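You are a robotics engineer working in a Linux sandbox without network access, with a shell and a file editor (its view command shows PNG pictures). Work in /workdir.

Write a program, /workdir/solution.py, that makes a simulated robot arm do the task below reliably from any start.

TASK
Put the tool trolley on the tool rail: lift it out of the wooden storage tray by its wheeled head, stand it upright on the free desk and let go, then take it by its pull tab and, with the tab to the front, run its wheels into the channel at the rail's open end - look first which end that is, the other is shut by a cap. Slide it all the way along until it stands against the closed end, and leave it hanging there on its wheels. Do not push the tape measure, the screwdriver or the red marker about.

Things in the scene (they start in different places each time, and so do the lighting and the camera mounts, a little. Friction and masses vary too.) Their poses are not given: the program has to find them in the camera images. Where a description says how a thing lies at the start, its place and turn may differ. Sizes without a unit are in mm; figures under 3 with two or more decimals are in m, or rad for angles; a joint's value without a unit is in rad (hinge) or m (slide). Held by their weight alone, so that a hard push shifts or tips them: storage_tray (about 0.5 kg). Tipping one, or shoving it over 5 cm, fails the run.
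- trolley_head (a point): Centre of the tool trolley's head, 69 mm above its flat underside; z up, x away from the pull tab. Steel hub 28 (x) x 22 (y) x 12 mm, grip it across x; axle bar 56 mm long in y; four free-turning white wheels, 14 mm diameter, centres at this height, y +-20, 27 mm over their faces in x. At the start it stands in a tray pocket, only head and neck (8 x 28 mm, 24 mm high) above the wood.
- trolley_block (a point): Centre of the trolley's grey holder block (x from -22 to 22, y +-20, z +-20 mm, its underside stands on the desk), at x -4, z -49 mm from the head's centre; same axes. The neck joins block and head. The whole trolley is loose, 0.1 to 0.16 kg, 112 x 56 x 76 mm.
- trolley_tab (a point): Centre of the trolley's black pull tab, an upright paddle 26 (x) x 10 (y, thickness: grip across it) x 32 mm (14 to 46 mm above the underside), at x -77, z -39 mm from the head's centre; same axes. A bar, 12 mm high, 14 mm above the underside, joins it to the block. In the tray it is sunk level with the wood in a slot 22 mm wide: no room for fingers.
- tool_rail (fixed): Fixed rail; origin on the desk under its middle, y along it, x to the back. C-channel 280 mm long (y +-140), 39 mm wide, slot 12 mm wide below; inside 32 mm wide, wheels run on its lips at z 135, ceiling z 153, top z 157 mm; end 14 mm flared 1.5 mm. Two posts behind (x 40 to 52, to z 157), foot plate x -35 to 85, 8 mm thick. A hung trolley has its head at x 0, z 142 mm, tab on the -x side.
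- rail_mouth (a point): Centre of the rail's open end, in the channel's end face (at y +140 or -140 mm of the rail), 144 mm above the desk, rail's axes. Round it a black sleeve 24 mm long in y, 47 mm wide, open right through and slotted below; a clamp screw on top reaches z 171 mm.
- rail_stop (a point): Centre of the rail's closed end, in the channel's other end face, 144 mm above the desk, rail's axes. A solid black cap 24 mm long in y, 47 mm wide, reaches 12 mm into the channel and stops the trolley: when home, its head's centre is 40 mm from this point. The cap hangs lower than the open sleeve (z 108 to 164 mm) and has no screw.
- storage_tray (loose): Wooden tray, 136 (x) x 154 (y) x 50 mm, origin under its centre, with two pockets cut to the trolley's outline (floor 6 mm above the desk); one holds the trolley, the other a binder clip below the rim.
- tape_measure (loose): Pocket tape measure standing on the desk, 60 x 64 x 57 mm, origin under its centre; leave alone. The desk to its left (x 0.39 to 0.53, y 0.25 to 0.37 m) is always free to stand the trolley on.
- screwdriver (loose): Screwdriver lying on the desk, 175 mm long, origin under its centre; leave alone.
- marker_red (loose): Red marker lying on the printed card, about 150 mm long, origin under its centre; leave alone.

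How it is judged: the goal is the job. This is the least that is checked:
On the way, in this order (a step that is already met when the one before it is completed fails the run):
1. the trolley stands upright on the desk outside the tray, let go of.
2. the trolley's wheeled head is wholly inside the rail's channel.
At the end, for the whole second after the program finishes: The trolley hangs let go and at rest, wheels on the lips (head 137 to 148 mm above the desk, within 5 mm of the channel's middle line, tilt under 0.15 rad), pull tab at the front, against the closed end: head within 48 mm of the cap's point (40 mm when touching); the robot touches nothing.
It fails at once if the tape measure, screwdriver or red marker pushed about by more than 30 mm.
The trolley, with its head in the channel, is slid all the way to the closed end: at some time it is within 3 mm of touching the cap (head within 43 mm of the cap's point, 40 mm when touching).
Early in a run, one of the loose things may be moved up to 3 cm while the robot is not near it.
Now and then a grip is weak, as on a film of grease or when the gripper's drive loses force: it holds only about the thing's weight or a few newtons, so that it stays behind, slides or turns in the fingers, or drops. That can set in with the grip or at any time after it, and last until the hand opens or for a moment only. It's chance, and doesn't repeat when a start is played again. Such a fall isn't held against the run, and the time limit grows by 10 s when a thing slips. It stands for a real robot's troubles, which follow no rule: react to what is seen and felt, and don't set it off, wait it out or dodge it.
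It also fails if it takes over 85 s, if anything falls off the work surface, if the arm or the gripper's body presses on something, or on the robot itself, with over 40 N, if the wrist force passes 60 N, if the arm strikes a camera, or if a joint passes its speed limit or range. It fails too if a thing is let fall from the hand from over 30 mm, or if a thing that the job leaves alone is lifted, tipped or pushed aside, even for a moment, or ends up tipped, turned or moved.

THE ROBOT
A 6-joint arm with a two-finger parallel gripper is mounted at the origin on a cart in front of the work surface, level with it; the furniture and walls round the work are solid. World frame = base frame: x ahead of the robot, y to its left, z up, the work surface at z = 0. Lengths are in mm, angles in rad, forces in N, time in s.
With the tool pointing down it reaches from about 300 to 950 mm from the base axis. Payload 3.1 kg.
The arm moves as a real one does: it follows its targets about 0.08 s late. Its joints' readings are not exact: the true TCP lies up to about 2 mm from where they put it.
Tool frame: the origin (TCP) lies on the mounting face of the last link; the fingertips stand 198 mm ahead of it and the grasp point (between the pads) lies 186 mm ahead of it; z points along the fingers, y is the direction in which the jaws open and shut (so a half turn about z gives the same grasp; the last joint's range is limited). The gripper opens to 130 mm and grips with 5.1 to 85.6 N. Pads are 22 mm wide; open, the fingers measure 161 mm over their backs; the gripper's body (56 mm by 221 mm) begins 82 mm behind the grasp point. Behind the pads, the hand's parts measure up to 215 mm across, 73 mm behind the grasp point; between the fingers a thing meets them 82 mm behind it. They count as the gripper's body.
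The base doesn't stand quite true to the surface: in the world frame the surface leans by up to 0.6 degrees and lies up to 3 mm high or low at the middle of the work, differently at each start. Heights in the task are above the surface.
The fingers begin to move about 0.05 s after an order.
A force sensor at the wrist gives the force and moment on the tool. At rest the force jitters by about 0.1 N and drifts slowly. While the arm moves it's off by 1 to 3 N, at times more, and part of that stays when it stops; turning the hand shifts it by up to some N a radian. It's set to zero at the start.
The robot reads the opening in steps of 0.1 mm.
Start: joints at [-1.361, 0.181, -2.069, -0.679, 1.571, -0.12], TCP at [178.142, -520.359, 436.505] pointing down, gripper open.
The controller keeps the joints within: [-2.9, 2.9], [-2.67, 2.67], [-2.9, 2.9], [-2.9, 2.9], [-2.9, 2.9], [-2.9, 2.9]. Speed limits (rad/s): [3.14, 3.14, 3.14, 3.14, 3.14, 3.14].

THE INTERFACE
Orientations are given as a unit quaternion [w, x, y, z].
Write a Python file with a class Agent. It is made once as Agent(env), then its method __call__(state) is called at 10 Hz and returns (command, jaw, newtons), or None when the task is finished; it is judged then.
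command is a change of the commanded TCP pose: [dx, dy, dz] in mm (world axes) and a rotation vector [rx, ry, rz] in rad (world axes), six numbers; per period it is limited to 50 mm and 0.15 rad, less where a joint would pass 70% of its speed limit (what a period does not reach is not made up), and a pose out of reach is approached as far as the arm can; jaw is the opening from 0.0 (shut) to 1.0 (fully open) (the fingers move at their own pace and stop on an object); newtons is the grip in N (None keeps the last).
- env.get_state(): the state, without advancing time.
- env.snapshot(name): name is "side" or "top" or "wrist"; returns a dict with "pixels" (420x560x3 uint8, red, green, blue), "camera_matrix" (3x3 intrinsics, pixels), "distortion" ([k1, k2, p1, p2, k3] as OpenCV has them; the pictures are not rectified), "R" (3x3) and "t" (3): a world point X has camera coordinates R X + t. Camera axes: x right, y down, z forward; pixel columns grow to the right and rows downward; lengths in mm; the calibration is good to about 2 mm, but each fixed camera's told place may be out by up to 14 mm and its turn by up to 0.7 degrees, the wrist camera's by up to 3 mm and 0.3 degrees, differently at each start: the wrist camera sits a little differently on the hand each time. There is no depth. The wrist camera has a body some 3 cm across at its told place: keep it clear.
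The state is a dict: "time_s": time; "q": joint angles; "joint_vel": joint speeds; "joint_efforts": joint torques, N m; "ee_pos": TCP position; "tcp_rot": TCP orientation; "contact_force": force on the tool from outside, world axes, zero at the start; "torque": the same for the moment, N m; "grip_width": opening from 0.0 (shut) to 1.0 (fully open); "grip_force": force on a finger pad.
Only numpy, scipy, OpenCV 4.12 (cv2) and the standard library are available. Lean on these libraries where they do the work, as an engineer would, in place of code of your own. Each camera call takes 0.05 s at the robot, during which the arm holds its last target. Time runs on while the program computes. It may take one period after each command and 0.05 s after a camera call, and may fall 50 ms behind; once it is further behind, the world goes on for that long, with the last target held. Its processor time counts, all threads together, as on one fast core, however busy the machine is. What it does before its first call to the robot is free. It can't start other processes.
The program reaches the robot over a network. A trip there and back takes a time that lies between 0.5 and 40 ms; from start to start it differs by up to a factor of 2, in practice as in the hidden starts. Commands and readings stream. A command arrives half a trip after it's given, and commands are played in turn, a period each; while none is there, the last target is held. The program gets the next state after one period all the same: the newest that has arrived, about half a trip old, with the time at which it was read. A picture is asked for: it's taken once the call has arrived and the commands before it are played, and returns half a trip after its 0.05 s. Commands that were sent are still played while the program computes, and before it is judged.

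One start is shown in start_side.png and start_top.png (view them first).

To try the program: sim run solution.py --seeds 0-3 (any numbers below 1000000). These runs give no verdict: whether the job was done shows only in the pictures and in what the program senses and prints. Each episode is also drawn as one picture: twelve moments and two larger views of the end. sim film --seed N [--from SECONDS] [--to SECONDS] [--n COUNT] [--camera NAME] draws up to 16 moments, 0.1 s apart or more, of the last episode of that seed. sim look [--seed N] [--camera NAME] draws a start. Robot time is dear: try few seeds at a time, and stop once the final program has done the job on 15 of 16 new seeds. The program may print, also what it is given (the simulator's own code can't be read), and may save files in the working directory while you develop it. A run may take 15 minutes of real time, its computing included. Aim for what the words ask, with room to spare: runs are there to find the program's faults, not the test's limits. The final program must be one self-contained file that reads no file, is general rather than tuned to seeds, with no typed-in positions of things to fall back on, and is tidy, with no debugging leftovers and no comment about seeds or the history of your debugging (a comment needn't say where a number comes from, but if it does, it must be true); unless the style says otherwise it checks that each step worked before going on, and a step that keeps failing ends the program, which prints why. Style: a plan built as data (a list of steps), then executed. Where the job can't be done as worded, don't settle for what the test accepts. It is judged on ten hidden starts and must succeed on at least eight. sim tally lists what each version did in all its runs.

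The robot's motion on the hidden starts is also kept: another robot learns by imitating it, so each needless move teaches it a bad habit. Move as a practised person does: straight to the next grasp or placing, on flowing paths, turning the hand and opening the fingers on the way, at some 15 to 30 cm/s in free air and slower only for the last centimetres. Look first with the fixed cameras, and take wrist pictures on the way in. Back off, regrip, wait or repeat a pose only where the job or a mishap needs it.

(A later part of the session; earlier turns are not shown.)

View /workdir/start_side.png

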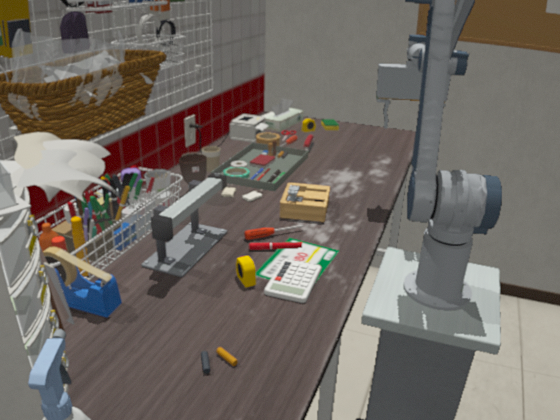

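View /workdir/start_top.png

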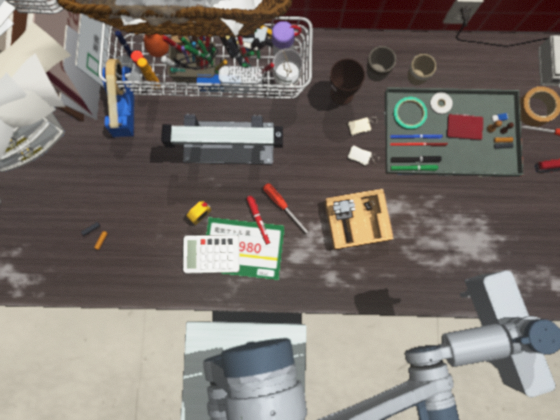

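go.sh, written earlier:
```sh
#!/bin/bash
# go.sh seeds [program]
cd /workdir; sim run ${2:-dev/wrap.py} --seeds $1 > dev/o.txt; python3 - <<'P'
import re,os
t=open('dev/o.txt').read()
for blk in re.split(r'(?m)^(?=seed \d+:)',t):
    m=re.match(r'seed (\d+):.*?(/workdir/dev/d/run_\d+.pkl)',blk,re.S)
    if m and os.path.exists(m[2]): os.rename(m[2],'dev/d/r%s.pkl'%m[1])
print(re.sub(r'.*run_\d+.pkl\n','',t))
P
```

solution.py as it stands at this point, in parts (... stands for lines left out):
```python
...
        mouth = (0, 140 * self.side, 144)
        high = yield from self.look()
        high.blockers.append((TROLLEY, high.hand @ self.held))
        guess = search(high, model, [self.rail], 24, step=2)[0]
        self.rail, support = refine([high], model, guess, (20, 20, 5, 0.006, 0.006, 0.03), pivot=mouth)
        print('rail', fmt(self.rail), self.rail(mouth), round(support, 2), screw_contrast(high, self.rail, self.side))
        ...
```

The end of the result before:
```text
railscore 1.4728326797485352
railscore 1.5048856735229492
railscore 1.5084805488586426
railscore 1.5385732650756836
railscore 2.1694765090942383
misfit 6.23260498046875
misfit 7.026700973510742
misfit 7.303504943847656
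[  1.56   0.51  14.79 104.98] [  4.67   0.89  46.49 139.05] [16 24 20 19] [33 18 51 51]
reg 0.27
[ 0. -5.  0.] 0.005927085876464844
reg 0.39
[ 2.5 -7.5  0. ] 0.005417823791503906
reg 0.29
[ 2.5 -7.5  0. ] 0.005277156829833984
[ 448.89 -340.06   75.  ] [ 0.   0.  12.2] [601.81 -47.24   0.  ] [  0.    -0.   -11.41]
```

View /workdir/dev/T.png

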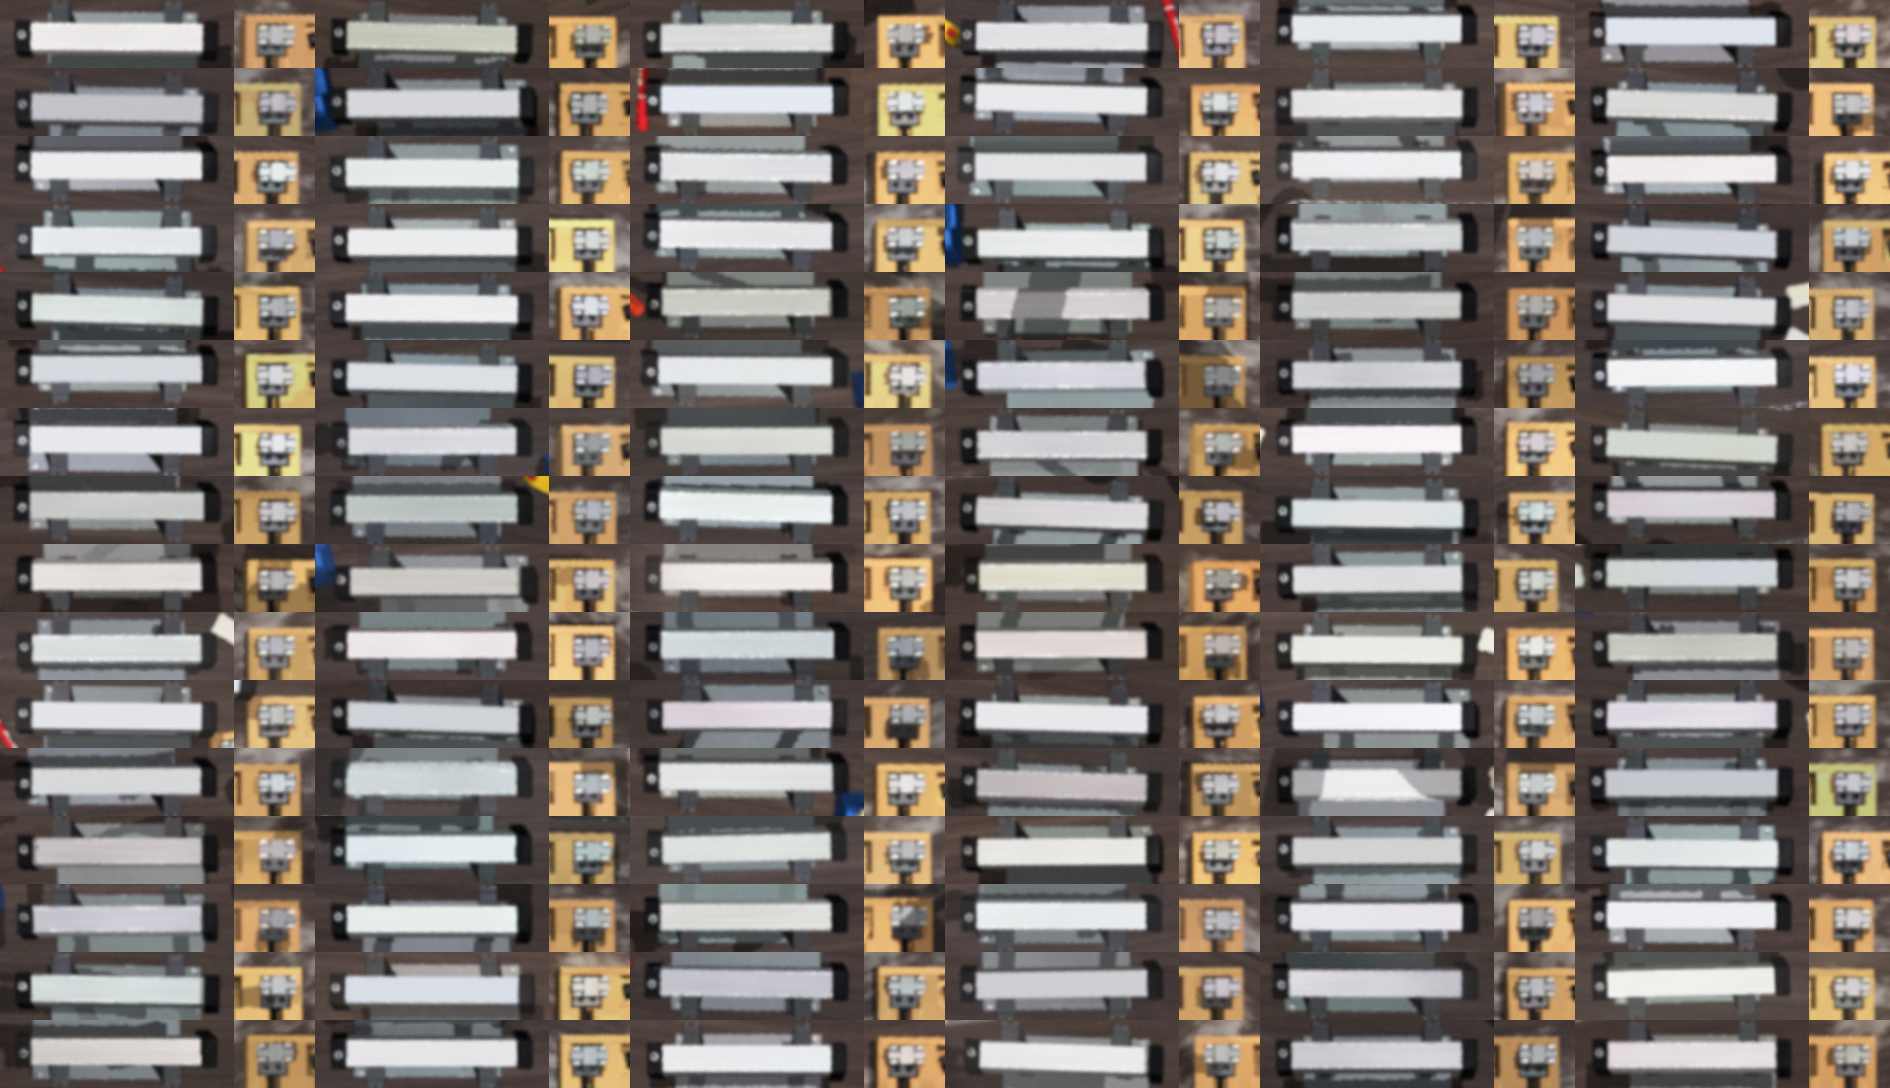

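```bash
cd /workdir; sed -i 's/guess = search(high, model, \[self.rail\], 24, step=2)\[0\]/guess = search(high, model, [self.rail @ level(0, 0, 0, a) for a in (-0.025, 0, 0.025)], 24, step=2)[0]/' solution.py; dev/go.sh 0
cat > dev/lg.py <<'E'
exec(open('solution.py').read());exec(open('dev/u.py').read())
import sys
log,pics=pickle.load(open('dev/d/r%s.pkl'%sys.argv[1],'rb'))
a,b=(float(sys.argv[2]),float(sys.argv[3])) if len(sys.argv)>2 else (0,99)
pp=None
for l in log:
    st=l['st'];h=hand_of(st);v=np.linalg.norm(h.p-pp[0])/(st['time_s']-pp[1]) if pp else 0;pp=(h.p,st['time_s'])
    if a<=st['time_s']<=b:
        x=(Pose(*l['rail']).inv()@h@Pose(*l['held'])).p.round(1) if l['held'] and l['step'] in('run_in','line_up','slide_home') else ''
        print('%5.2f %-9s'%(st['time_s'],l['step']),h.p.round(1),'v%3d'%v,'yaw %.2f'%h.yaw,'F',st['contact_force'].round(1),'T',st['torque'],'w %.1f g %.0f'%(st['grip_width']*130,st['grip_force']),'cpu %d'%(l['cpu']*1e3),x)
E
python3 dev/lg.py 0
```

```text
seed 0: ran (20.26 s)
  peaks (forces smoothed over 0.04 s; joint_speed as a share of its limit): {'wrist_N': 27.63, 'joint_speed': 0.37}
  printed:
    -- survey 0.0
    coarse [ 448.89 -340.06   75.  ] [ 0.   0.  12.2] [601.81 -47.24   0.  ] [  0.    -0.   -11.41] 1
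    -- take_head 0.4
    reg 0.25
    far [ 0. -5.  0.] [ 443.5  -339.01   74.85] [ 0.6  -0.35 12.07] 0.84
    close [ 443.07 -340.44   76.91] [ 0.62 -0.43 11.82] 0.82
    width 27.49662524927136 59.998401403427124
    -- lift_out 3.1
    -- stand 6.0
    held [-0.47  0.65 -1.78] [ 0.46 -0.5  -0.05] 0.75
    stood [492.12 301.83  77.67] [  0.28  -0.41 -11.11]
    -- take_tab 7.3
    tab [493.68 302.86  72.63] [  0.66  -0.   -10.78] 0.9
    width 9.564043564963953 79.97684597969055
    -- carry 10.5
    held [ 0.2  -0.46 -0.54] [-0.02  0.45  0.14] 0.66
    -- line_up 12.3
    rail [590.4  -43.12   0.77] [ -0.03  -0.01 -10.64] [616.22  94.55 144.69] 0.62 4.545454545454546
    held [ 0.22 -0.48 -0.48] [-0.01  0.48  0.14] 0.66
    rail [589.9  -43.7    0.39] [ -0.01   0.02 -10.7 ] [615.93  93.88 144.37] 0.54
    -- run_in 13.6
    stopped [   0.02 -101.04  144.24] [ 0.36 -0.11  0.41]
    -- let_go 17.7
    end [ -0.48 -97.62 143.99] [ 0.4  -1.01  0.93] 0.73
seed 0 drawn, picture: /workdir/pics/film_20_0.png
1 run

 0.00 survey    [ 178.6 -517.7  245.9] v  0 yaw -1.24 F [0. 0. 0.] T [-0. -0.  0.] w 130.0 g 0 cpu 24 
 0.27 survey    [ 178.6 -517.7  245.9] v  0 yaw -1.24 F [-0.1 -0.2 -0. ] T [-0.01  0.02  0.01] w 130.0 g 0 cpu 22 
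 0.37 take_head [ 181.  -516.4  246.1] v 26 yaw -1.25 F [-2.5 -0.3  1.1] T [-0.11  0.21  0.  ] w 130.0 g 0 cpu 0 
 0.47 take_head [ 192.3 -509.8  245.1] v131 yaw -1.25 F [-1.5 -1.   0.7] T [-0.07  0.14  0.01] w 130.0 g 0 cpu 0 
 0.57 take_head [ 209.  -498.9  242.1] v201 yaw -1.26 F [-1.6  0.1 -1.1] T [-0.07  0.14 -0.  ] w 130.0 g 0 cpu 0 
 0.67 take_head [ 231.  -484.4  237.7] v266 yaw -1.27 F [-0.4  0.5  0.8] T [-0.    0.01  0.  ] w 130.0 g 0 cpu 0 
 0.77 take_head [ 254.  -469.   233.9] v280 yaw -1.28 F [-2.2 -0.4  1.7] T [0.04 0.02 0.  ] w 130.0 g 0 cpu 0 
 0.87 take_head [ 277.5 -453.6  230. ] v283 yaw -1.29 F [-0.5 -0.7 -0.4] T [ 0.    0.02 -0.01] w 130.0 g 0 cpu 0 
 0.97 take_head [ 301.  -437.9  225.4] v286 yaw -1.30 F [-1.5 -0.8 -0.7] T [0.02 0.01 0.01] w 130.0 g 0 cpu 0 
 1.07 take_head [ 324.8 -422.   220.7] v290 yaw -1.30 F [-0.5  1.6  0.2] T [ 0.01  0.01 -0.  ] w 130.0 g 0 cpu 0 
 1.17 take_head [ 348.2 -406.3  216. ] v285 yaw -1.31 F [ 0.5 -0.5 -0.3] T [-0.02  0.01 -0.  ] w 130.0 g 0 cpu 0 
 1.27 take_head [ 370.3 -389.9  210.2] v281 yaw -1.32 F [-0.6  0.3  0.2] T [ 0.02  0.01 -0.01] w 130.0 g 0 cpu 6 
 1.46 take_head [ 396.6 -371.7  203.9] v169 yaw -1.34 F [-1.2  0.7  0.4] T [0.09 0.08 0.01] w 130.0 g 0 cpu 58 
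 1.56 take_head [ 412.8 -362.9  201. ] v187 yaw -1.35 F [-0.8  0.3  1.8] T [-0.01 -0.01 -0.01] w 129.5 g 0 cpu 0 
 1.66 take_head [ 430.4 -350.2  192. ] v234 yaw -1.35 F [0.4 1.  0.4] T [ 0.1   0.03 -0.  ] w 109.2 g 0 cpu 0 
 1.76 take_head [ 441.7 -343.9  180.1] v175 yaw -1.36 F [1.3 1.5 0.3] T [ 0.1  -0.13  0.01] w 80.5 g 0 cpu 0 
 1.86 take_head [ 445.7 -340.1  163.6] v174 yaw -1.36 F [1.9 0.1 0.5] T [ 0.09 -0.08 -0.01] w 62.7 g 0 cpu 0 
 1.96 take_head [ 445.2 -339.3  144.5] v191 yaw -1.36 F [ 0.8 -0.8 -0.5] T [ 0.    0.02 -0.01] w 60.3 g 0 cpu 5 
 2.15 take_head [ 444.1 -339.3  123.9] v107 yaw -1.36 F [-0.6  0.5  2.2] T [0.01 0.02 0.01] w 60.0 g 0 cpu 20 
 2.25 take_head [ 444.9 -339.5  114.2] v 96 yaw -1.36 F [0.4 0.1 0.6] T [0.01 0.01 0.  ] w 60.0 g 0 cpu 0 
 2.35 take_head [ 445.  -338.6  102.3] v119 yaw -1.36 F [ 0.2 -0.1 -0.5] T [-0.01  0.   -0.  ] w 60.0 g 0 cpu 0 
 2.45 take_head [ 444.2 -339.4   92.7] v 96 yaw -1.36 F [-0.1  0.4 -0.6] T [-0.02  0.    0.01] w 60.0 g 0 cpu 1 
 2.55 take_head [ 443.9 -339.8   85.8] v 69 yaw -1.36 F [-0.  -0.  -0.2] T [-0.  0.  0.] w 60.0 g 0 cpu 0 
 2.65 take_head [ 443.4 -340.3   81.1] v 47 yaw -1.36 F [ 0.3 -0.1 -0.1] T [-0.01  0.01 -0.01] w 60.0 g 0 cpu 0 
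 2.75 take_head [ 443.2 -340.6   78.3] v 28 yaw -1.36 F [ 0.1  0.2 -0.5] T [ 0.  0. -0.] w 60.0 g 0 cpu 0 
 2.85 take_head [ 443.1 -340.7   77.2] v 10 yaw -1.36 F [-0.  -0.2  0.1] T [0.01 0.   0.  ] w 59.6 g 0 cpu 0 
 2.95 take_head [ 443.1 -340.7   77.1] v  1 yaw -1.36 F [0.  0.  0.1] T [ 0.01 -0.   -0.  ] w 39.2 g 0 cpu 0 
 3.05 take_head [ 443.  -340.8   77.1] v  0 yaw -1.37 F [-0.2 -0.1  0.5] T [0.01 0.02 0.  ] w 27.5 g 60 cpu 0 
 3.15 lift_out  [ 443.  -340.8   77.1] v  0 yaw -1.36 F [ 0.  -0.1  0.2] T [-0.01  0.01 -0.  ] w 27.5 g 60 cpu 1 
 3.25 lift_out  [ 443.1 -340.8   77.1] v  0 yaw -1.36 F [ 0.1 -0.3  0.4] T [-0.03 -0.02  0.  ] w 27.5 g 60 cpu 0 
 3.35 lift_out  [ 442.5 -339.9   77.8] v 11 yaw -1.36 F [ 0.1 -0.7 -1.8] T [-0.01 -0.02  0.  ] w 27.5 g 60 cpu 0 
 3.45 lift_out  [ 441.9 -338.5   82.1] v 45 yaw -1.36 F [-0.5  0.2 -1.8] T [0.02 0.02 0.  ] w 27.5 g 60 cpu 0 
 3.55 lift_out  [ 442.2 -339.    90.7] v 86 yaw -1.36 F [ 0.5 -0.7 -2.4] T [ 0.   -0.01  0.  ] w 27.5 g 60 cpu 0 
 3.65 lift_out  [ 442.6 -339.5  101.9] v111 yaw -1.36 F [-0.4 -0.2 -1.7] T [ 0.   -0.01 -0.  ] w 27.5 g 60 cpu 0 
 3.75 lift_out  [ 442.7 -339.5  113.4] v115 yaw -1.36 F [ 0.   0.  -1.6] T [ 0.02  0.   -0.01] w 27.5 g 60 cpu 0 
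 3.85 lift_out  [ 442.7 -339.4  125.7] v122 yaw -1.37 F [ 1.2 -0.7 -0.6] T [-0.06 -0.04  0.01] w 27.5 g 60 cpu 0 
 3.95 lift_out  [ 441.4 -336.5  136.4] v111 yaw -1.37 F [-1.3  0.4 -2.2] T [ 0.09  0.07 -0.01] w 27.5 g 60 cpu 0 
 4.05 lift_out  [ 444.4 -325.   145.7] v150 yaw -1.38 F [ 0.2 -2.2  0.1] T [-0.17  0.01  0.  ] w 27.5 g 60 cpu 0 
 4.15 lift_out  [ 446.  -305.2  150.1] v204 yaw -1.39 F [ 0.3 -3.4 -0.1] T [-0.2  -0.    0.01] w 27.5 g 60 cpu 0 
 4.25 lift_out  [ 447.4 -278.3  150.3] v268 yaw -1.41 F [-0.3 -1.5 -0.5] T [-0.01  0.02 -0.  ] w 27.5 g 60 cpu 0 
 4.35 lift_out  [ 449.7 -250.1  150.3] v282 yaw -1.42 F [ 0.2 -0.9 -2.1] T [ 0.01  0.   -0.  ] w 27.5 g 60 cpu 0 
 4.45 lift_out  [ 452.2 -221.4  150.3] v288 yaw -1.44 F [ 0.6  0.7 -2.1] T [ 0.01  0.01 -0.  ] w 27.5 g 60 cpu 0 
 4.55 lift_out  [ 455.  -192.   150.3] v294 yaw -1.46 F [ 1.1  1.5 -2.2] T [ 0.06 -0.    0.01] w 27.5 g 60 cpu 0 
 4.65 lift_out  [ 457.  -164.   150.3] v280 yaw -1.47 F [ 0.7 -0.3 -1.6] T [0.01 0.02 0.  ] w 27.5 g 60 cpu 0 
 4.75 lift_out  [ 459.  -136.1  150.3] v280 yaw -1.49 F [-0.7 -1.4 -0.2] T [ 0.    0.01 -0.  ] w 27.5 g 60 cpu 0 
 4.85 lift_out  [ 460.9 -108.2  150.3] v280 yaw -1.51 F [ 0.2 -1.1 -1.7] T [0.01 0.01 0.01] w 27.5 g 60 cpu 0 
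 4.95 lift_out  [462.9 -80.2 150.3] v280 yaw -1.53 F [ 0.5  0.  -1. ] T [ 0.    0.01 -0.  ] w 27.5 g 60 cpu 0 
 5.05 lift_out  [464.9 -52.3 150.3] v280 yaw -1.54 F [-0.1 -0.7 -1.6] T [0.01 0.01 0.  ] w 27.5 g 60 cpu 0 
 5.15 lift_out  [466.8 -24.3 150.3] v280 yaw -1.56 F [-1.6 -0.9 -2.8] T [ 0.01 -0.04 -0.  ] w 27.5 g 60 cpu 0 
 5.25 lift_out  [467.5   3.8 150.4] v281 yaw -1.58 F [-0.6 -2.1 -0.6] T [ 0.01  0.08 -0.  ] w 27.5 g 60 cpu 0 
 5.35 lift_out  [469.7  31.6 151.1] v279 yaw -1.60 F [ 0.4 -0.1  0. ] T [ 0.01 -0.    0.  ] w 27.5 g 60 cpu 0 
 5.45 lift_out  [471.6  59.5 151.2] v279 yaw -1.61 F [-0.5 -0.3 -0.7] T [0.01 0.01 0.01] w 27.5 g 60 cpu 0 
 5.55 lift_out  [473.5  87.3 151.2] v279 yaw -1.63 F [-0.1  0.4  0.4] T [ 0.02  0.01 -0.  ] w 27.5 g 60 cpu 0 
 5.65 lift_out  [475.5 115.2 151.3] v279 yaw -1.65 F [-0.7 -0.  -0.3] T [ 0.01  0.01 -0.  ] w 27.5 g 60 cpu 0 
 5.75 lift_out  [477.4 143.1 151.3] v279 yaw -1.67 F [ 0.3 -1.1 -0.4] T [0.02 0.02 0.  ] w 27.5 g 60 cpu 0 
 5.85 lift_out  [479.4 170.9 151.3] v279 yaw -1.69 F [ 0.3 -0.7 -1.3] T [ 0.02  0.02 -0.  ] w 27.5 g 60 cpu 0 
 5.95 lift_out  [481.3 198.8 151.3] v279 yaw -1.70 F [ 1.5 -0.1 -0.1] T [ 0.02  0.01 -0.  ] w 27.5 g 60 cpu 0 
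 6.05 stand     [483.3 226.7 151.3] v279 yaw -1.72 F [ 0.2 -0.  -0.8] T [0.02 0.02 0.01] w 27.5 g 60 cpu 6 
 6.24 stand     [485.7 259.4 151.1] v171 yaw -1.74 F [-2.3 -1.5 -0.8] T [-0.1   0.21  0.01] w 27.5 g 60 cpu 17 
 6.34 stand     [488.3 273.6 150.7] v145 yaw -1.76 F [-0.1 -0.5  0.2] T [ 0.03 -0.05 -0.  ] w 27.5 g 60 cpu 0 
 6.44 stand     [488.4 290.9 147.7] v175 yaw -1.76 F [ 0.5  0.8 -0.1] T [ 0.08 -0.11 -0.  ] w 27.5 g 60 cpu 0 
 6.54 stand     [488.4 298.7 139.7] v111 yaw -1.77 F [-0.8  0.9 -0.5] T [0.18 0.03 0.01] w 27.5 g 60 cpu 0 
 6.64 stand     [491.  300.8 130.3] v100 yaw -1.77 F [ 0.9 -0.3  0.9] T [ 0.02 -0.05  0.  ] w 27.8 g 10 cpu 0 
 6.74 stand     [491.2 300.8 115.9] v143 yaw -1.77 F [ 0.1 -0.4 -1. ] T [ 0.01  0.01 -0.  ] w 27.5 g 60 cpu 0 
 6.84 stand     [491.  300.6 101.5] v143 yaw -1.77 F [ 0.9 -0.5 -1.1] T [ 0.02 -0.03  0.  ] w 27.5 g 60 cpu 0 
 6.94 stand     [490.9 300.5  90.1] v114 yaw -1.77 F [ 0.5  0.1 -1.3] T [ 0.02 -0.05 -0.  ] w 27.5 g 60 cpu 0 
 7.04 stand     [490.6 300.3  81.8] v 82 yaw -1.77 F [ 0.4 -0.4 -1.5] T [ 0.01 -0.03  0.01] w 27.5 g 60 cpu 0 
 7.14 stand     [492.5 301.1  79.4] v 30 yaw -1.76 F [-5.4 -2.4 22. ] T [-0.51  1.43  0.  ] w 27.5 g 60 cpu 0 
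 7.24 stand     [493.8 301.8  79.4] v 15 yaw -1.76 F [ 0.6  1.2 12.2] T [ 0.12  0.08 -0.  ] w 27.9 g 8 cpu 0 
 7.34 take_tab  [491.5 299.9  77.2] v 36 yaw -1.76 F [ 0.7 -0.8  0.1] T [-0.01  0.01 -0.  ] w 48.3 g 0 cpu 0 
 7.44 take_tab  [492.  300.6  78.3] v 13 yaw -1.77 F [ 0.2  0.2 -0.7] T [ 0.01 -0.03 -0.  ] w 58.6 g 0 cpu 0 
 7.54 take_tab  [491.7 300.7  81.4] v 31 yaw -1.77 F [ 0.6  0.3 -0.8] T [ 0.02 -0.04  0.01] w 59.8 g 0 cpu 0 
 7.64 take_tab  [492.  300.9  88.9] v 74 yaw -1.77 F [ 0.1 -0.2 -0.6] T [ 0.03 -0.03 -0.  ] w 60.0 g 0 cpu 0 
 7.74 take_tab  [492. 301.  99.] v101 yaw -1.76 F [0.2 0.3 0.3] T [ 0.01 -0.04 -0.01] w 60.0 g 0 cpu 0 
 7.84 take_tab  [490.7 301.3 109.4] v104 yaw -1.72 F [0.8 0.  1.2] T [ 0.   -0.03 -0.  ] w 60.0 g 0 cpu 0 
 7.94 take_tab  [488.6 302.4 117. ] v 79 yaw -1.66 F [-0.3  0.1  1.2] T [-0.02  0.01 -0.01] w 60.0 g 0 cpu 0 
 8.04 take_tab  [485.2 303.9 121. ] v 55 yaw -1.57 F [0.3 0.1 0.8] T [ 0.01 -0.05 -0.02] w 60.0 g 0 cpu 0 
 8.14 take_tab  [478.6 304.6 120.4] v 66 yaw -1.45 F [-0.8 -0.7 -0. ] T [ 0.01  0.01 -0.  ] w 60.0 g 0 cpu 0 
 8.24 take_tab  [472.6 306.  120.3] v 61 yaw -1.33 F [0.3 0.1 0.7] T [ 0.01  0.   -0.  ] w 60.0 g 0 cpu 0 
 8.34 take_tab  [466.8 307.3 120.1] v 59 yaw -1.21 F [-0.3 -0.8  1.4] T [ 0.01 -0.    0.01] w 60.0 g 0 cpu 0 
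 8.44 take_tab  [461.  308.5 120. ] v 58 yaw -1.09 F [-0.8 -0.7  0.2] T [0.02 0.02 0.  ] w 60.0 g 0 cpu 0 
 8.54 take_tab  [455.3 309.8 119.9] v 58 yaw -0.97 F [ 0.1 -0.  -0.2] T [0.02 0.01 0.  ] w 60.0 g 0 cpu 0 
 8.64 take_tab  [449.6 310.9 119.8] v 58 yaw -0.85 F [-0.2 -1.7 -0.2] T [0.01 0.02 0.  ] w 60.0 g 0 cpu 0 
 8.74 take_tab  [443.9 312.1 119.7] v 58 yaw -0.73 F [ 0.8 -0.   0.6] T [ 0.02  0.02 -0.  ] w 60.0 g 0 cpu 0 
 8.84 take_tab  [438.2 313.2 119.6] v 57 yaw -0.61 F [-0.8  0.1 -0.5] T [0.01 0.02 0.  ] w 60.0 g 0 cpu 0 
 8.94 take_tab  [432.5 314.4 119.5] v 58 yaw -0.49 F [-1.5 -0.7  0.1] T [ 0.01  0.04 -0.  ] w 60.0 g 0 cpu 4 
 9.14 take_tab  [425.9 315.7 118.7] v 33 yaw -0.35 F [0.3 0.  0.6] T [ 0.02 -0.   -0.01] w 59.6 g 0 cpu 13 
 9.24 take_tab  [423.8 316.  116.2] v 32 yaw -0.29 F [-0.5 -0.4  0.8] T [-0.03  0.05  0.01] w 46.7 g 0 cpu 1 
 9.34 take_tab  [420.7 317.2 108.6] v 83 yaw -0.23 F [-0.6 -0.1  1.1] T [-0.02  0.06  0.02] w 44.3 g 0 cpu 0 
 9.44 take_tab  [419.4 317.8  97.2] v115 yaw -0.20 F [-1.2  0.   2.1] T [-0.02  0.07  0.01] w 44.0 g 0 cpu 0 
 9.54 take_tab  [419.4 317.9  82.7] v144 yaw -0.19 F [-0.2 -0.1 -1.1] T [-0.    0.04  0.  ] w 44.0 g 0 cpu 0 
 9.64 take_tab  [419.5 318.   69. ] v137 yaw -0.19 F [ 0.8 -1.2  0.3] T [-0.    0.02 -0.  ] w 44.0 g 0 cpu 0 
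 9.74 take_tab  [419.7 318.1  57.4] v116 yaw -0.19 F [-0.4 -0.3 -0.2] T [0.01 0.03 0.  ] w 44.0 g 0 cpu 0 
 9.84 take_tab  [419.7 318.1  47.9] v 95 yaw -0.19 F [-0.3  0.2  0.1] T [0.01 0.   0.  ] w 44.0 g 0 cpu 0 
 9.94 take_tab  [419.1 317.9  41.1] v 67 yaw -0.19 F [-0.7  0.3 -0.6] T [0.   0.02 0.  ] w 44.0 g 0 cpu 0 
10.04 take_tab  [418.7 317.6  36.8] v 43 yaw -0.19 F [-0.6  0.2 -0.3] T [0.   0.02 0.01] w 44.0 g 0 cpu 0 
10.14 take_tab  [418.4 317.5  34.5] v 23 yaw -0.19 F [-0.4  0.2 -0.4] T [0.01 0.02 0.01] w 44.0 g 0 cpu 0 
10.24 take_tab  [418.3 317.4  34. ] v  5 yaw -0.19 F [-0.6 -0.1  0.4] T [0.   0.03 0.01] w 43.6 g 0 cpu 0 
10.34 take_tab  [418.2 317.4  33.9] v  1 yaw -0.19 F [-0.5 -0.2  0.2] T [0.01 0.02 0.  ] w 23.3 g 0 cpu 0 
10.44 take_tab  [418.2 317.4  33.9] v  0 yaw -0.19 F [-0.7 -0.2  1.1] T [-0.    0.03 -0.  ] w 9.6 g 80 cpu 0 
10.54 carry     [418.2 317.4  33.9] v  0 yaw -0.19 F [-0.6 -0.4  1. ] T [-0.02  0.06 -0.01] w 9.6 g 80 cpu 0 
10.64 carry     [418.2 317.4  33.9] v  0 yaw -0.19 F [-0.9 -0.6  1.5] T [-0.03  0.05 -0.  ] w 9.6 g 80 cpu 0 
10.74 carry     [417.9 317.2  34.2] v  4 yaw -0.19 F [-0.2 -0.6 -1.3] T [0.02 0.12 0.01] w 9.6 g 80 cpu 0 
10.84 carry     [417.2 316.9  37. ] v 28 yaw -0.19 F [-0.6 -0.5 -2. ] T [0.03 0.12 0.02] w 9.6 g 80 cpu 0 
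10.94 carry     [416.5 316.5  42.1] v 51 yaw -0.19 F [-0.1 -0.6 -2. ] T [0.03 0.1  0.01] w 9.6 g 80 cpu 3 
11.14 carry     [417.1 316.8  52.1] v 50 yaw -0.19 F [-1.  -0.  -3.2] T [0.04 0.11 0.  ] w 9.6 g 80 cpu 12 
11.24 carry     [417.2 316.6  59.8] v 77 yaw -0.19 F [-0.5  0.4 -1.7] T [0.03 0.11 0.01] w 9.6 g 80 cpu 0 
11.34 carry     [417.6 316.8  71.7] v118 yaw -0.19 F [-0.8 -0.1 -1.9] T [0.03 0.13 0.  ] w 9.6 g 80 cpu 0 
11.44 carry     [417.7 316.9  85.2] v135 yaw -0.19 F [-0.7 -1.3 -2.4] T [-0.    0.13 -0.  ] w 9.6 g 80 cpu 0 
11.54 carry     [420.6 314.5  98.5] v138 yaw -0.18 F [-2.1  0.3 -1.6] T [0.15 0.26 0.02] w 9.6 g 80 cpu 0 
11.64 carry     [428.5 307.2 109.8] v155 yaw -0.18 F [-2.   0.3  1. ] T [0.14 0.26 0.01] w 9.6 g 80 cpu 0 
11.74 carry     [441.5 295.1 118.6] v198 yaw -0.18 F [-1.5 -0.9 -0.3] T [0.13 0.26 0.01] w 9.6 g 80 cpu 0 
11.84 carry     [459.4 278.4 125. ] v252 yaw -0.18 F [-1.7 -0.7 -0.5] T [0.05 0.18 0.  ] w 9.6 g 80 cpu 0 
11.94 carry     [479.1 259.8 130.5] v276 yaw -0.19 F [ 0.6 -0.8 -1.3] T [0.01 0.13 0.  ] w 9.6 g 80 cpu 0 
12.04 carry     [499.1 240.9 135.9] v280 yaw -0.19 F [-0.9 -0.6 -2. ] T [0.03 0.12 0.  ] w 9.6 g 80 cpu 0 
12.14 carry     [519.2 222.1 142.3] v282 yaw -0.19 F [ 0.2 -0.6 -1.8] T [0.02 0.13 0.  ] w 9.6 g 80 cpu 0 
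12.24 carry     [538.5 203.9 148.4] v271 yaw -0.19 F [ 0.3  0.7 -1.1] T [0.04 0.07 0.01] w 9.6 g 80 cpu 0 
12.34 line_up   [553.3 188.7 152.4] v215 yaw -0.20 F [ 0.5  0.1 -0.6] T [-0.    0.04  0.01] w 9.6 g 80 cpu 8 [-16.2 216.2 191.2]
12.53 line_up   [563.9 179.5 154.4] v 74 yaw -0.20 F [-1.   0.2 -1. ] T [-0.02  0.15  0.  ] w 9.6 g 80 cpu 71 [ 10.1 212.2 192.3]
12.63 line_up   [565.6 180.2 154.6] v 18 yaw -0.19 F [-0.4  0.8  0.3] T [0.04 0.04 0.02] w 9.6 g 80 cpu 0 [ 11.7 213.5 192.3]
12.73 line_up   [566.8 177.4 153. ] v 34 yaw -0.19 F [-0.2 -0.4 -0.6] T [0.02 0.08 0.01] w 9.6 g 80 cpu 0 [ 13.4 211.1 190.7]
12.83 line_up   [566.2 175.2 149. ] v 45 yaw -0.19 F [-0.8 -0.  -0. ] T [0.02 0.09 0.  ] w 9.6 g 80 cpu 0 [ 13.  208.8 187. ]
12.93 line_up   [563.  173.1 141.4] v 85 yaw -0.19 F [-0.3 -0.5 -0.8] T [0.01 0.11 0.  ] w 9.6 g 80 cpu 0 [ 10.3 206.3 179.4]
13.03 line_up   [559.5 169.6 131.8] v107 yaw -0.19 F [-0.4 -0.6 -0.6] T [0.01 0.14 0.  ] w 9.6 g 80 cpu 0 [  7.4 202.4 169.9]
13.13 line_up   [555.9 165.9 121.9] v111 yaw -0.19 F [-0.7 -0.5 -1. ] T [-0.    0.15 -0.  ] w 9.6 g 80 cpu 0 [  4.6 198.3 160. ]
13.23 line_up   [553.  162.9 114. ] v 89 yaw -0.19 F [-0.6 -0.2 -1.9] T [0.01 0.14 0.  ] w 9.6 g 80 cpu 0 [  2.3 194.9 152.1]
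13.33 line_up   [551.2 160.6 108.7] v 60 yaw -0.19 F [-0.6 -0.4 -1.5] T [0.01 0.15 0.01] w 9.6 g 80 cpu 0 [  0.8 192.4 146.9]
13.43 line_up   [550.2 159.2 105.8] v 33 yaw -0.19 F [-1.  -0.  -1.2] T [0.01 0.15 0.  ] w 9.6 g 80 cpu 6 [  0.1 190.8 144.1]
13.62 run_in    [550.2 158.8 105.4] v  3 yaw -0.19 F [-0.8 -0.1 -1.1] T [0.02 0.15 0.01] w 9.6 g 80 cpu 25 [  0.2 191.  144.2]
13.72 run_in    [550.1 158.7 105.4] v  1 yaw -0.19 F [-0.9  0.1 -1. ] T [0.06 0.13 0.  ] w 9.6 g 80 cpu 0 [  0.2 190.9 144.2]
13.82 run_in    [549.8 157.7 105.1] v 10 yaw -0.19 F [-0.8  0.1 -1. ] T [0.06 0.13 0.01] w 9.6 g 80 cpu 0 [  0.1 189.9 143.9]
13.93 run_in    [549.3 155.8 104.6] v 20 yaw -0.19 F [-0.7 -0.2 -0.8] T [0.05 0.14 0.01] w 9.6 g 80 cpu 0 [ -0.  187.9 143.3]
14.03 run_in    [548.6 152.9 103.8] v 31 yaw -0.19 F [-0.9 -0.  -1.3] T [0.06 0.13 0.01] w 9.6 g 80 cpu 0 [ -0.2 184.9 142.4]
14.12 run_in    [547.8 149.1 103.8] v 38 yaw -0.19 F [-0.6  0.1 -1. ] T [0.04 0.13 0.  ] w 9.6 g 80 cpu 0 [ -0.2 181.  142.4]
14.22 run_in    [547.2 145.2 104.1] v 40 yaw -0.19 F [-0.4  0.2 -1.3] T [0.04 0.14 0.01] w 9.6 g 80 cpu 0 [ -0.1 177.  142.8]
14.32 run_in    [546.6 141.2 104.5] v 40 yaw -0.19 F [-0.5  0.1 -1.2] T [0.02 0.13 0.01] w 9.6 g 80 cpu 0 [ -0.  173.  143.2]
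14.43 run_in    [545.9 137.3 104.7] v 39 yaw -0.19 F [-0.7 -0.1 -1.3] T [0.02 0.13 0.01] w 9.6 g 80 cpu 0 [  0.  169.  143.5]
14.53 run_in    [545.2 133.4 104.8] v 40 yaw -0.19 F [-0.4  0.1 -0.8] T [0.02 0.14 0.01] w 9.6 g 80 cpu 0 [  0.  165.  143.6]
14.62 run_in    [544.5 129.5 105. ] v 39 yaw -0.19 F [-0.7 -0.1 -0.6] T [0.04 0.1  0.02] w 9.6 g 80 cpu 0 [  0.1 161.1 143.8]
14.72 run_in    [543.8 125.5 105.1] v 40 yaw -0.19 F [-0.5 -0.2 -0.5] T [0.05 0.1  0.01] w 9.6 g 80 cpu 1 [  0.1 157.1 143.9]
14.82 run_in    [542.9 121.1 105. ] v 44 yaw -0.19 F [-1.   0.4 -0.5] T [0.05 0.09 0.02] w 9.6 g 80 cpu 0 [  0.1 152.6 143.8]
14.93 run_in    [541.9 115.9 105. ] v 52 yaw -0.19 F [-0.4 -0.3 -0.9] T [0.05 0.09 0.02] w 9.6 g 80 cpu 0 [  0.1 147.3 143.8]
15.03 run_in    [540.8 110.  105. ] v 60 yaw -0.19 F [-0.8 -0.1 -0.9] T [0.06 0.1  0.02] w 9.6 g 80 cpu 0 [  0.  141.3 143.8]
15.12 run_in    [539.5 103.4 105. ] v 67 yaw -0.19 F [-0.9  0.3 -0.5] T [0.04 0.1  0.01] w 9.6 g 80 cpu 0 [  0.  134.5 143.8]
15.22 run_in    [538.2  96.5 104.9] v 70 yaw -0.19 F [-0.4  0.4 -0.5] T [0.03 0.1  0.02] w 9.6 g 80 cpu 0 [  0.  127.4 143.7]
15.32 run_in    [536.9  89.4 105. ] v 71 yaw -0.19 F [-1.2  0.8 -0.4] T [0.13 0.07 0.02] w 9.6 g 80 cpu 0 [  0.1 120.3 143.8]
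15.43 run_in    [535.3  81.1 105. ] v 85 yaw -0.19 F [ 0.1  0.6 -0. ] T [0.1  0.07 0.02] w 9.6 g 80 cpu 0 [  0.1 111.8 143.8]
15.53 run_in    [533.5  71.2 105. ] v100 yaw -0.19 F [-0.9  0.4 -0.4] T [0.1  0.07 0.02] w 9.6 g 80 cpu 0 [  0.1 101.8 143.8]
15.62 run_in    [531.3  59.9 105. ] v115 yaw -0.19 F [ 0.7  0.5 -0.1] T [0.08 0.06 0.02] w 9.6 g 80 cpu 0 [  0.1  90.3 143.8]
15.72 run_in    [528.9  47.3 104.9] v128 yaw -0.19 F [ 0.3  0.1 -0. ] T [0.07 0.08 0.02] w 9.6 g 80 cpu 0 [  0.   77.4 143.7]
15.82 run_in    [526.5  34.5 104.9] v130 yaw -0.19 F [-0.1  0.3 -0.5] T [0.06 0.1  0.02] w 9.6 g 80 cpu 1 [  0.   64.4 143.7]
15.93 run_in    [524.   21.7 104.9] v130 yaw -0.19 F [ 0.1  0.2 -1.6] T [0.05 0.12 0.01] w 9.6 g 80 cpu 0 [ -0.   51.3 143.6]
16.02 run_in    [521.6   8.9 104.9] v130 yaw -0.19 F [-0.4 -0.7 -0.8] T [0.04 0.12 0.  ] w 9.6 g 80 cpu 0 [ -0.   38.3 143.6]
16.12 run_in    [519.1  -3.8 104.8] v129 yaw -0.19 F [-0.1 -0.2 -1.4] T [0.03 0.14 0.01] w 9.6 g 80 cpu 0 [ -0.1  25.4 143.6]
16.23 run_in    [516.8 -16.6 104.9] v129 yaw -0.19 F [-0.1 -0.4 -1.5] T [0.03 0.13 0.01] w 9.6 g 80 cpu 0 [ -0.   12.4 143.6]
16.32 run_in    [514.4 -29.3 104.9] v129 yaw -0.19 F [ 0.1 -0.2 -1. ] T [ 0.03  0.14 -0.  ] w 9.6 g 80 cpu 0 [  0.   -0.6 143.6]
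16.43 run_in    [512.  -42.1 104.9] v129 yaw -0.19 F [-1.5 -1.2 -0.9] T [ 0.04  0.13 -0.  ] w 9.6 g 80 cpu 0 [  0.  -13.6 143.7]
16.52 run_in    [509.6 -54.9 104.9] v129 yaw -0.19 F [-0.7  0.6 -0.7] T [0.03 0.14 0.  ] w 9.6 g 80 cpu 0 [  0.  -26.6 143.7]
16.62 run_in    [507.2 -67.6 104.9] v129 yaw -0.19 F [-0.4  0.1 -1.7] T [0.03 0.14 0.01] w 9.6 g 80 cpu 0 [  0.  -39.5 143.7]
16.73 run_in    [504.8 -80.4 105. ] v129 yaw -0.19 F [-0.6  1.  -1.3] T [0.03 0.14 0.01] w 9.6 g 80 cpu 0 [  0.  -52.5 143.7]
16.82 run_in    [502.4 -93.2 105. ] v130 yaw -0.19 F [-0.1  0.5 -0.3] T [0.03 0.13 0.  ] w 9.6 g 80 cpu 0 [  0.  -65.5 143.7]
16.93 run_in    [ 499.8 -105.7  105. ] v128 yaw -0.19 F [ 0.1 -0.4 -1.5] T [0.02 0.13 0.  ] w 9.6 g 80 cpu 0 [ -0.2 -78.3 143.7]
17.02 run_in    [ 497.7 -115.4  104.9] v 99 yaw -0.19 F [-0.8 -1.  -0.4] T [-0.06  0.14 -0.  ] w 9.6 g 80 cpu 0 [ -0.5 -88.6 143.7]
17.12 run_in    [ 496.4 -120.8  105. ] v 55 yaw -0.19 F [-0.7 -0.6 -0.2] T [-0.04  0.13  0.01] w 9.6 g 80 cpu 0 [ -0.7 -94.1 143.7]
17.23 run_in    [ 495.7 -123.8  104.9] v 30 yaw -0.19 F [-0.5 -0.6 -1.3] T [-0.    0.13  0.  ] w 9.6 g 80 cpu 0 [ -0.8 -97.  143.7]
17.32 run_in    [ 495.4 -125.7  105.1] v 18 yaw -0.19 F [-0.9 -0.  -1.3] T [0.03 0.14 0.  ] w 9.6 g 80 cpu 0 [ -0.8 -98.8 143.8]
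17.43 run_in    [ 495.8 -127.2  105.4] v 15 yaw -0.19 F [-0.8 -0.1 -1.5] T [0.05 0.14 0.01] w 9.6 g 80 cpu 0 [ -0.2 -99.9 144.3]
17.52 run_in    [ 496.2 -127.2  105.6] v  4 yaw -0.18 F [ 0.5  3.4 -1.4] T [0.4  0.02 0.04] w 9.6 g 80 cpu 0 [   0.2 -100.   144.5]
17.62 run_in    [ 495.8 -128.3  105.4] v 12 yaw -0.18 F [-0.1  9.  -0.6] T [1.48 0.   0.65] w 9.6 g 80 cpu 0 [   0.  -101.   144.2]
17.73 let_go    [ 495.6 -128.8  105.3] v  5 yaw -0.18 F [-0.3 11.2  0.2] T [ 1.87 -0.08  0.83] w 9.6 g 81 cpu 0 
17.82 let_go    [ 496.2 -127.4  105.4] v 15 yaw -0.18 F [ 0.3  2.3 -0.7] T [0.31 0.01 0.1 ] w 10.0 g 6 cpu 0 
17.93 let_go    [ 496.3 -128.   105.7] v  6 yaw -0.19 F [-0.6  0.1  0.3] T [0.01 0.03 0.01] w 30.3 g 0 cpu 0 
18.02 let_go    [ 496.  -128.   105.5] v  3 yaw -0.19 F [-0.2 -0.2 -0.3] T [-0.   -0.01 -0.  ] w 42.4 g 0 cpu 0 
18.12 let_go    [ 495.  -127.8  107.9] v 26 yaw -0.19 F [-0.5 -0.3 -1. ] T [0.   0.   0.01] w 43.8 g 0 cpu 0 
18.23 let_go    [ 493.9 -127.6  115. ] v 71 yaw -0.19 F [-0.8 -1.1 -0.8] T [0.   0.01 0.01] w 44.0 g 0 cpu 0 
18.32 let_go    [ 492.2 -127.3  125.7] v109 yaw -0.19 F [0.1 0.  0.3] T [-0.    0.01  0.01] w 44.0 g 0 cpu 0 
18.43 let_go    [ 490.  -126.9  139.8] v142 yaw -0.19 F [-1.5  0.2  1.5] T [-0.01  0.05  0.  ] w 44.0 g 0 cpu 0 
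18.52 let_go    [ 488.3 -126.6  152. ] v123 yaw -0.19 F [-1.  -0.3  0.9] T [0.01 0.05 0.01] w 44.0 g 0 cpu 0 
18.62 let_go    [ 486.8 -126.3  160.2] v 83 yaw -0.19 F [-1.3  0.7  0.4] T [0.02 0.06 0.  ] w 44.0 g 0 cpu 0 
18.73 let_go    [ 485.9 -126.2  164.5] v 44 yaw -0.19 F [-0.9  0.   0.9] T [0.01 0.06 0.01] w 44.0 g 0 cpu 6 
18.92 let_go    [ 485.4 -126.3  165.1] v  4 yaw -0.19 F [-0.5 -0.1  0.1] T [0.   0.03 0.  ] w 44.0 g 0 cpu 13
```

View /workdir/pics/film_20_0.png

```bash
cd /workdir; cat > dev/pv.py <<'E'
exec(open('solution.py').read());exec(open('dev/u.py').read())
import sys
log,pics=pickle.load(open('dev/d/r%s.pkl'%sys.argv[1],'rb'))
T=[]
for step,n,v,st in pics[2:]:
    im=v['pixels'][...,::-1].copy();cv2.putText(im,'%s %.1f'%(step,st['time_s']),(5,410),0,.6,(0,255,255),2);T.append(im)
a=int(sys.argv[2]) if len(sys.argv)>2 else 0
grid(T[a:a+12],3)
E
python3 dev/pv.py 0
```

View /workdir/dev/T.png

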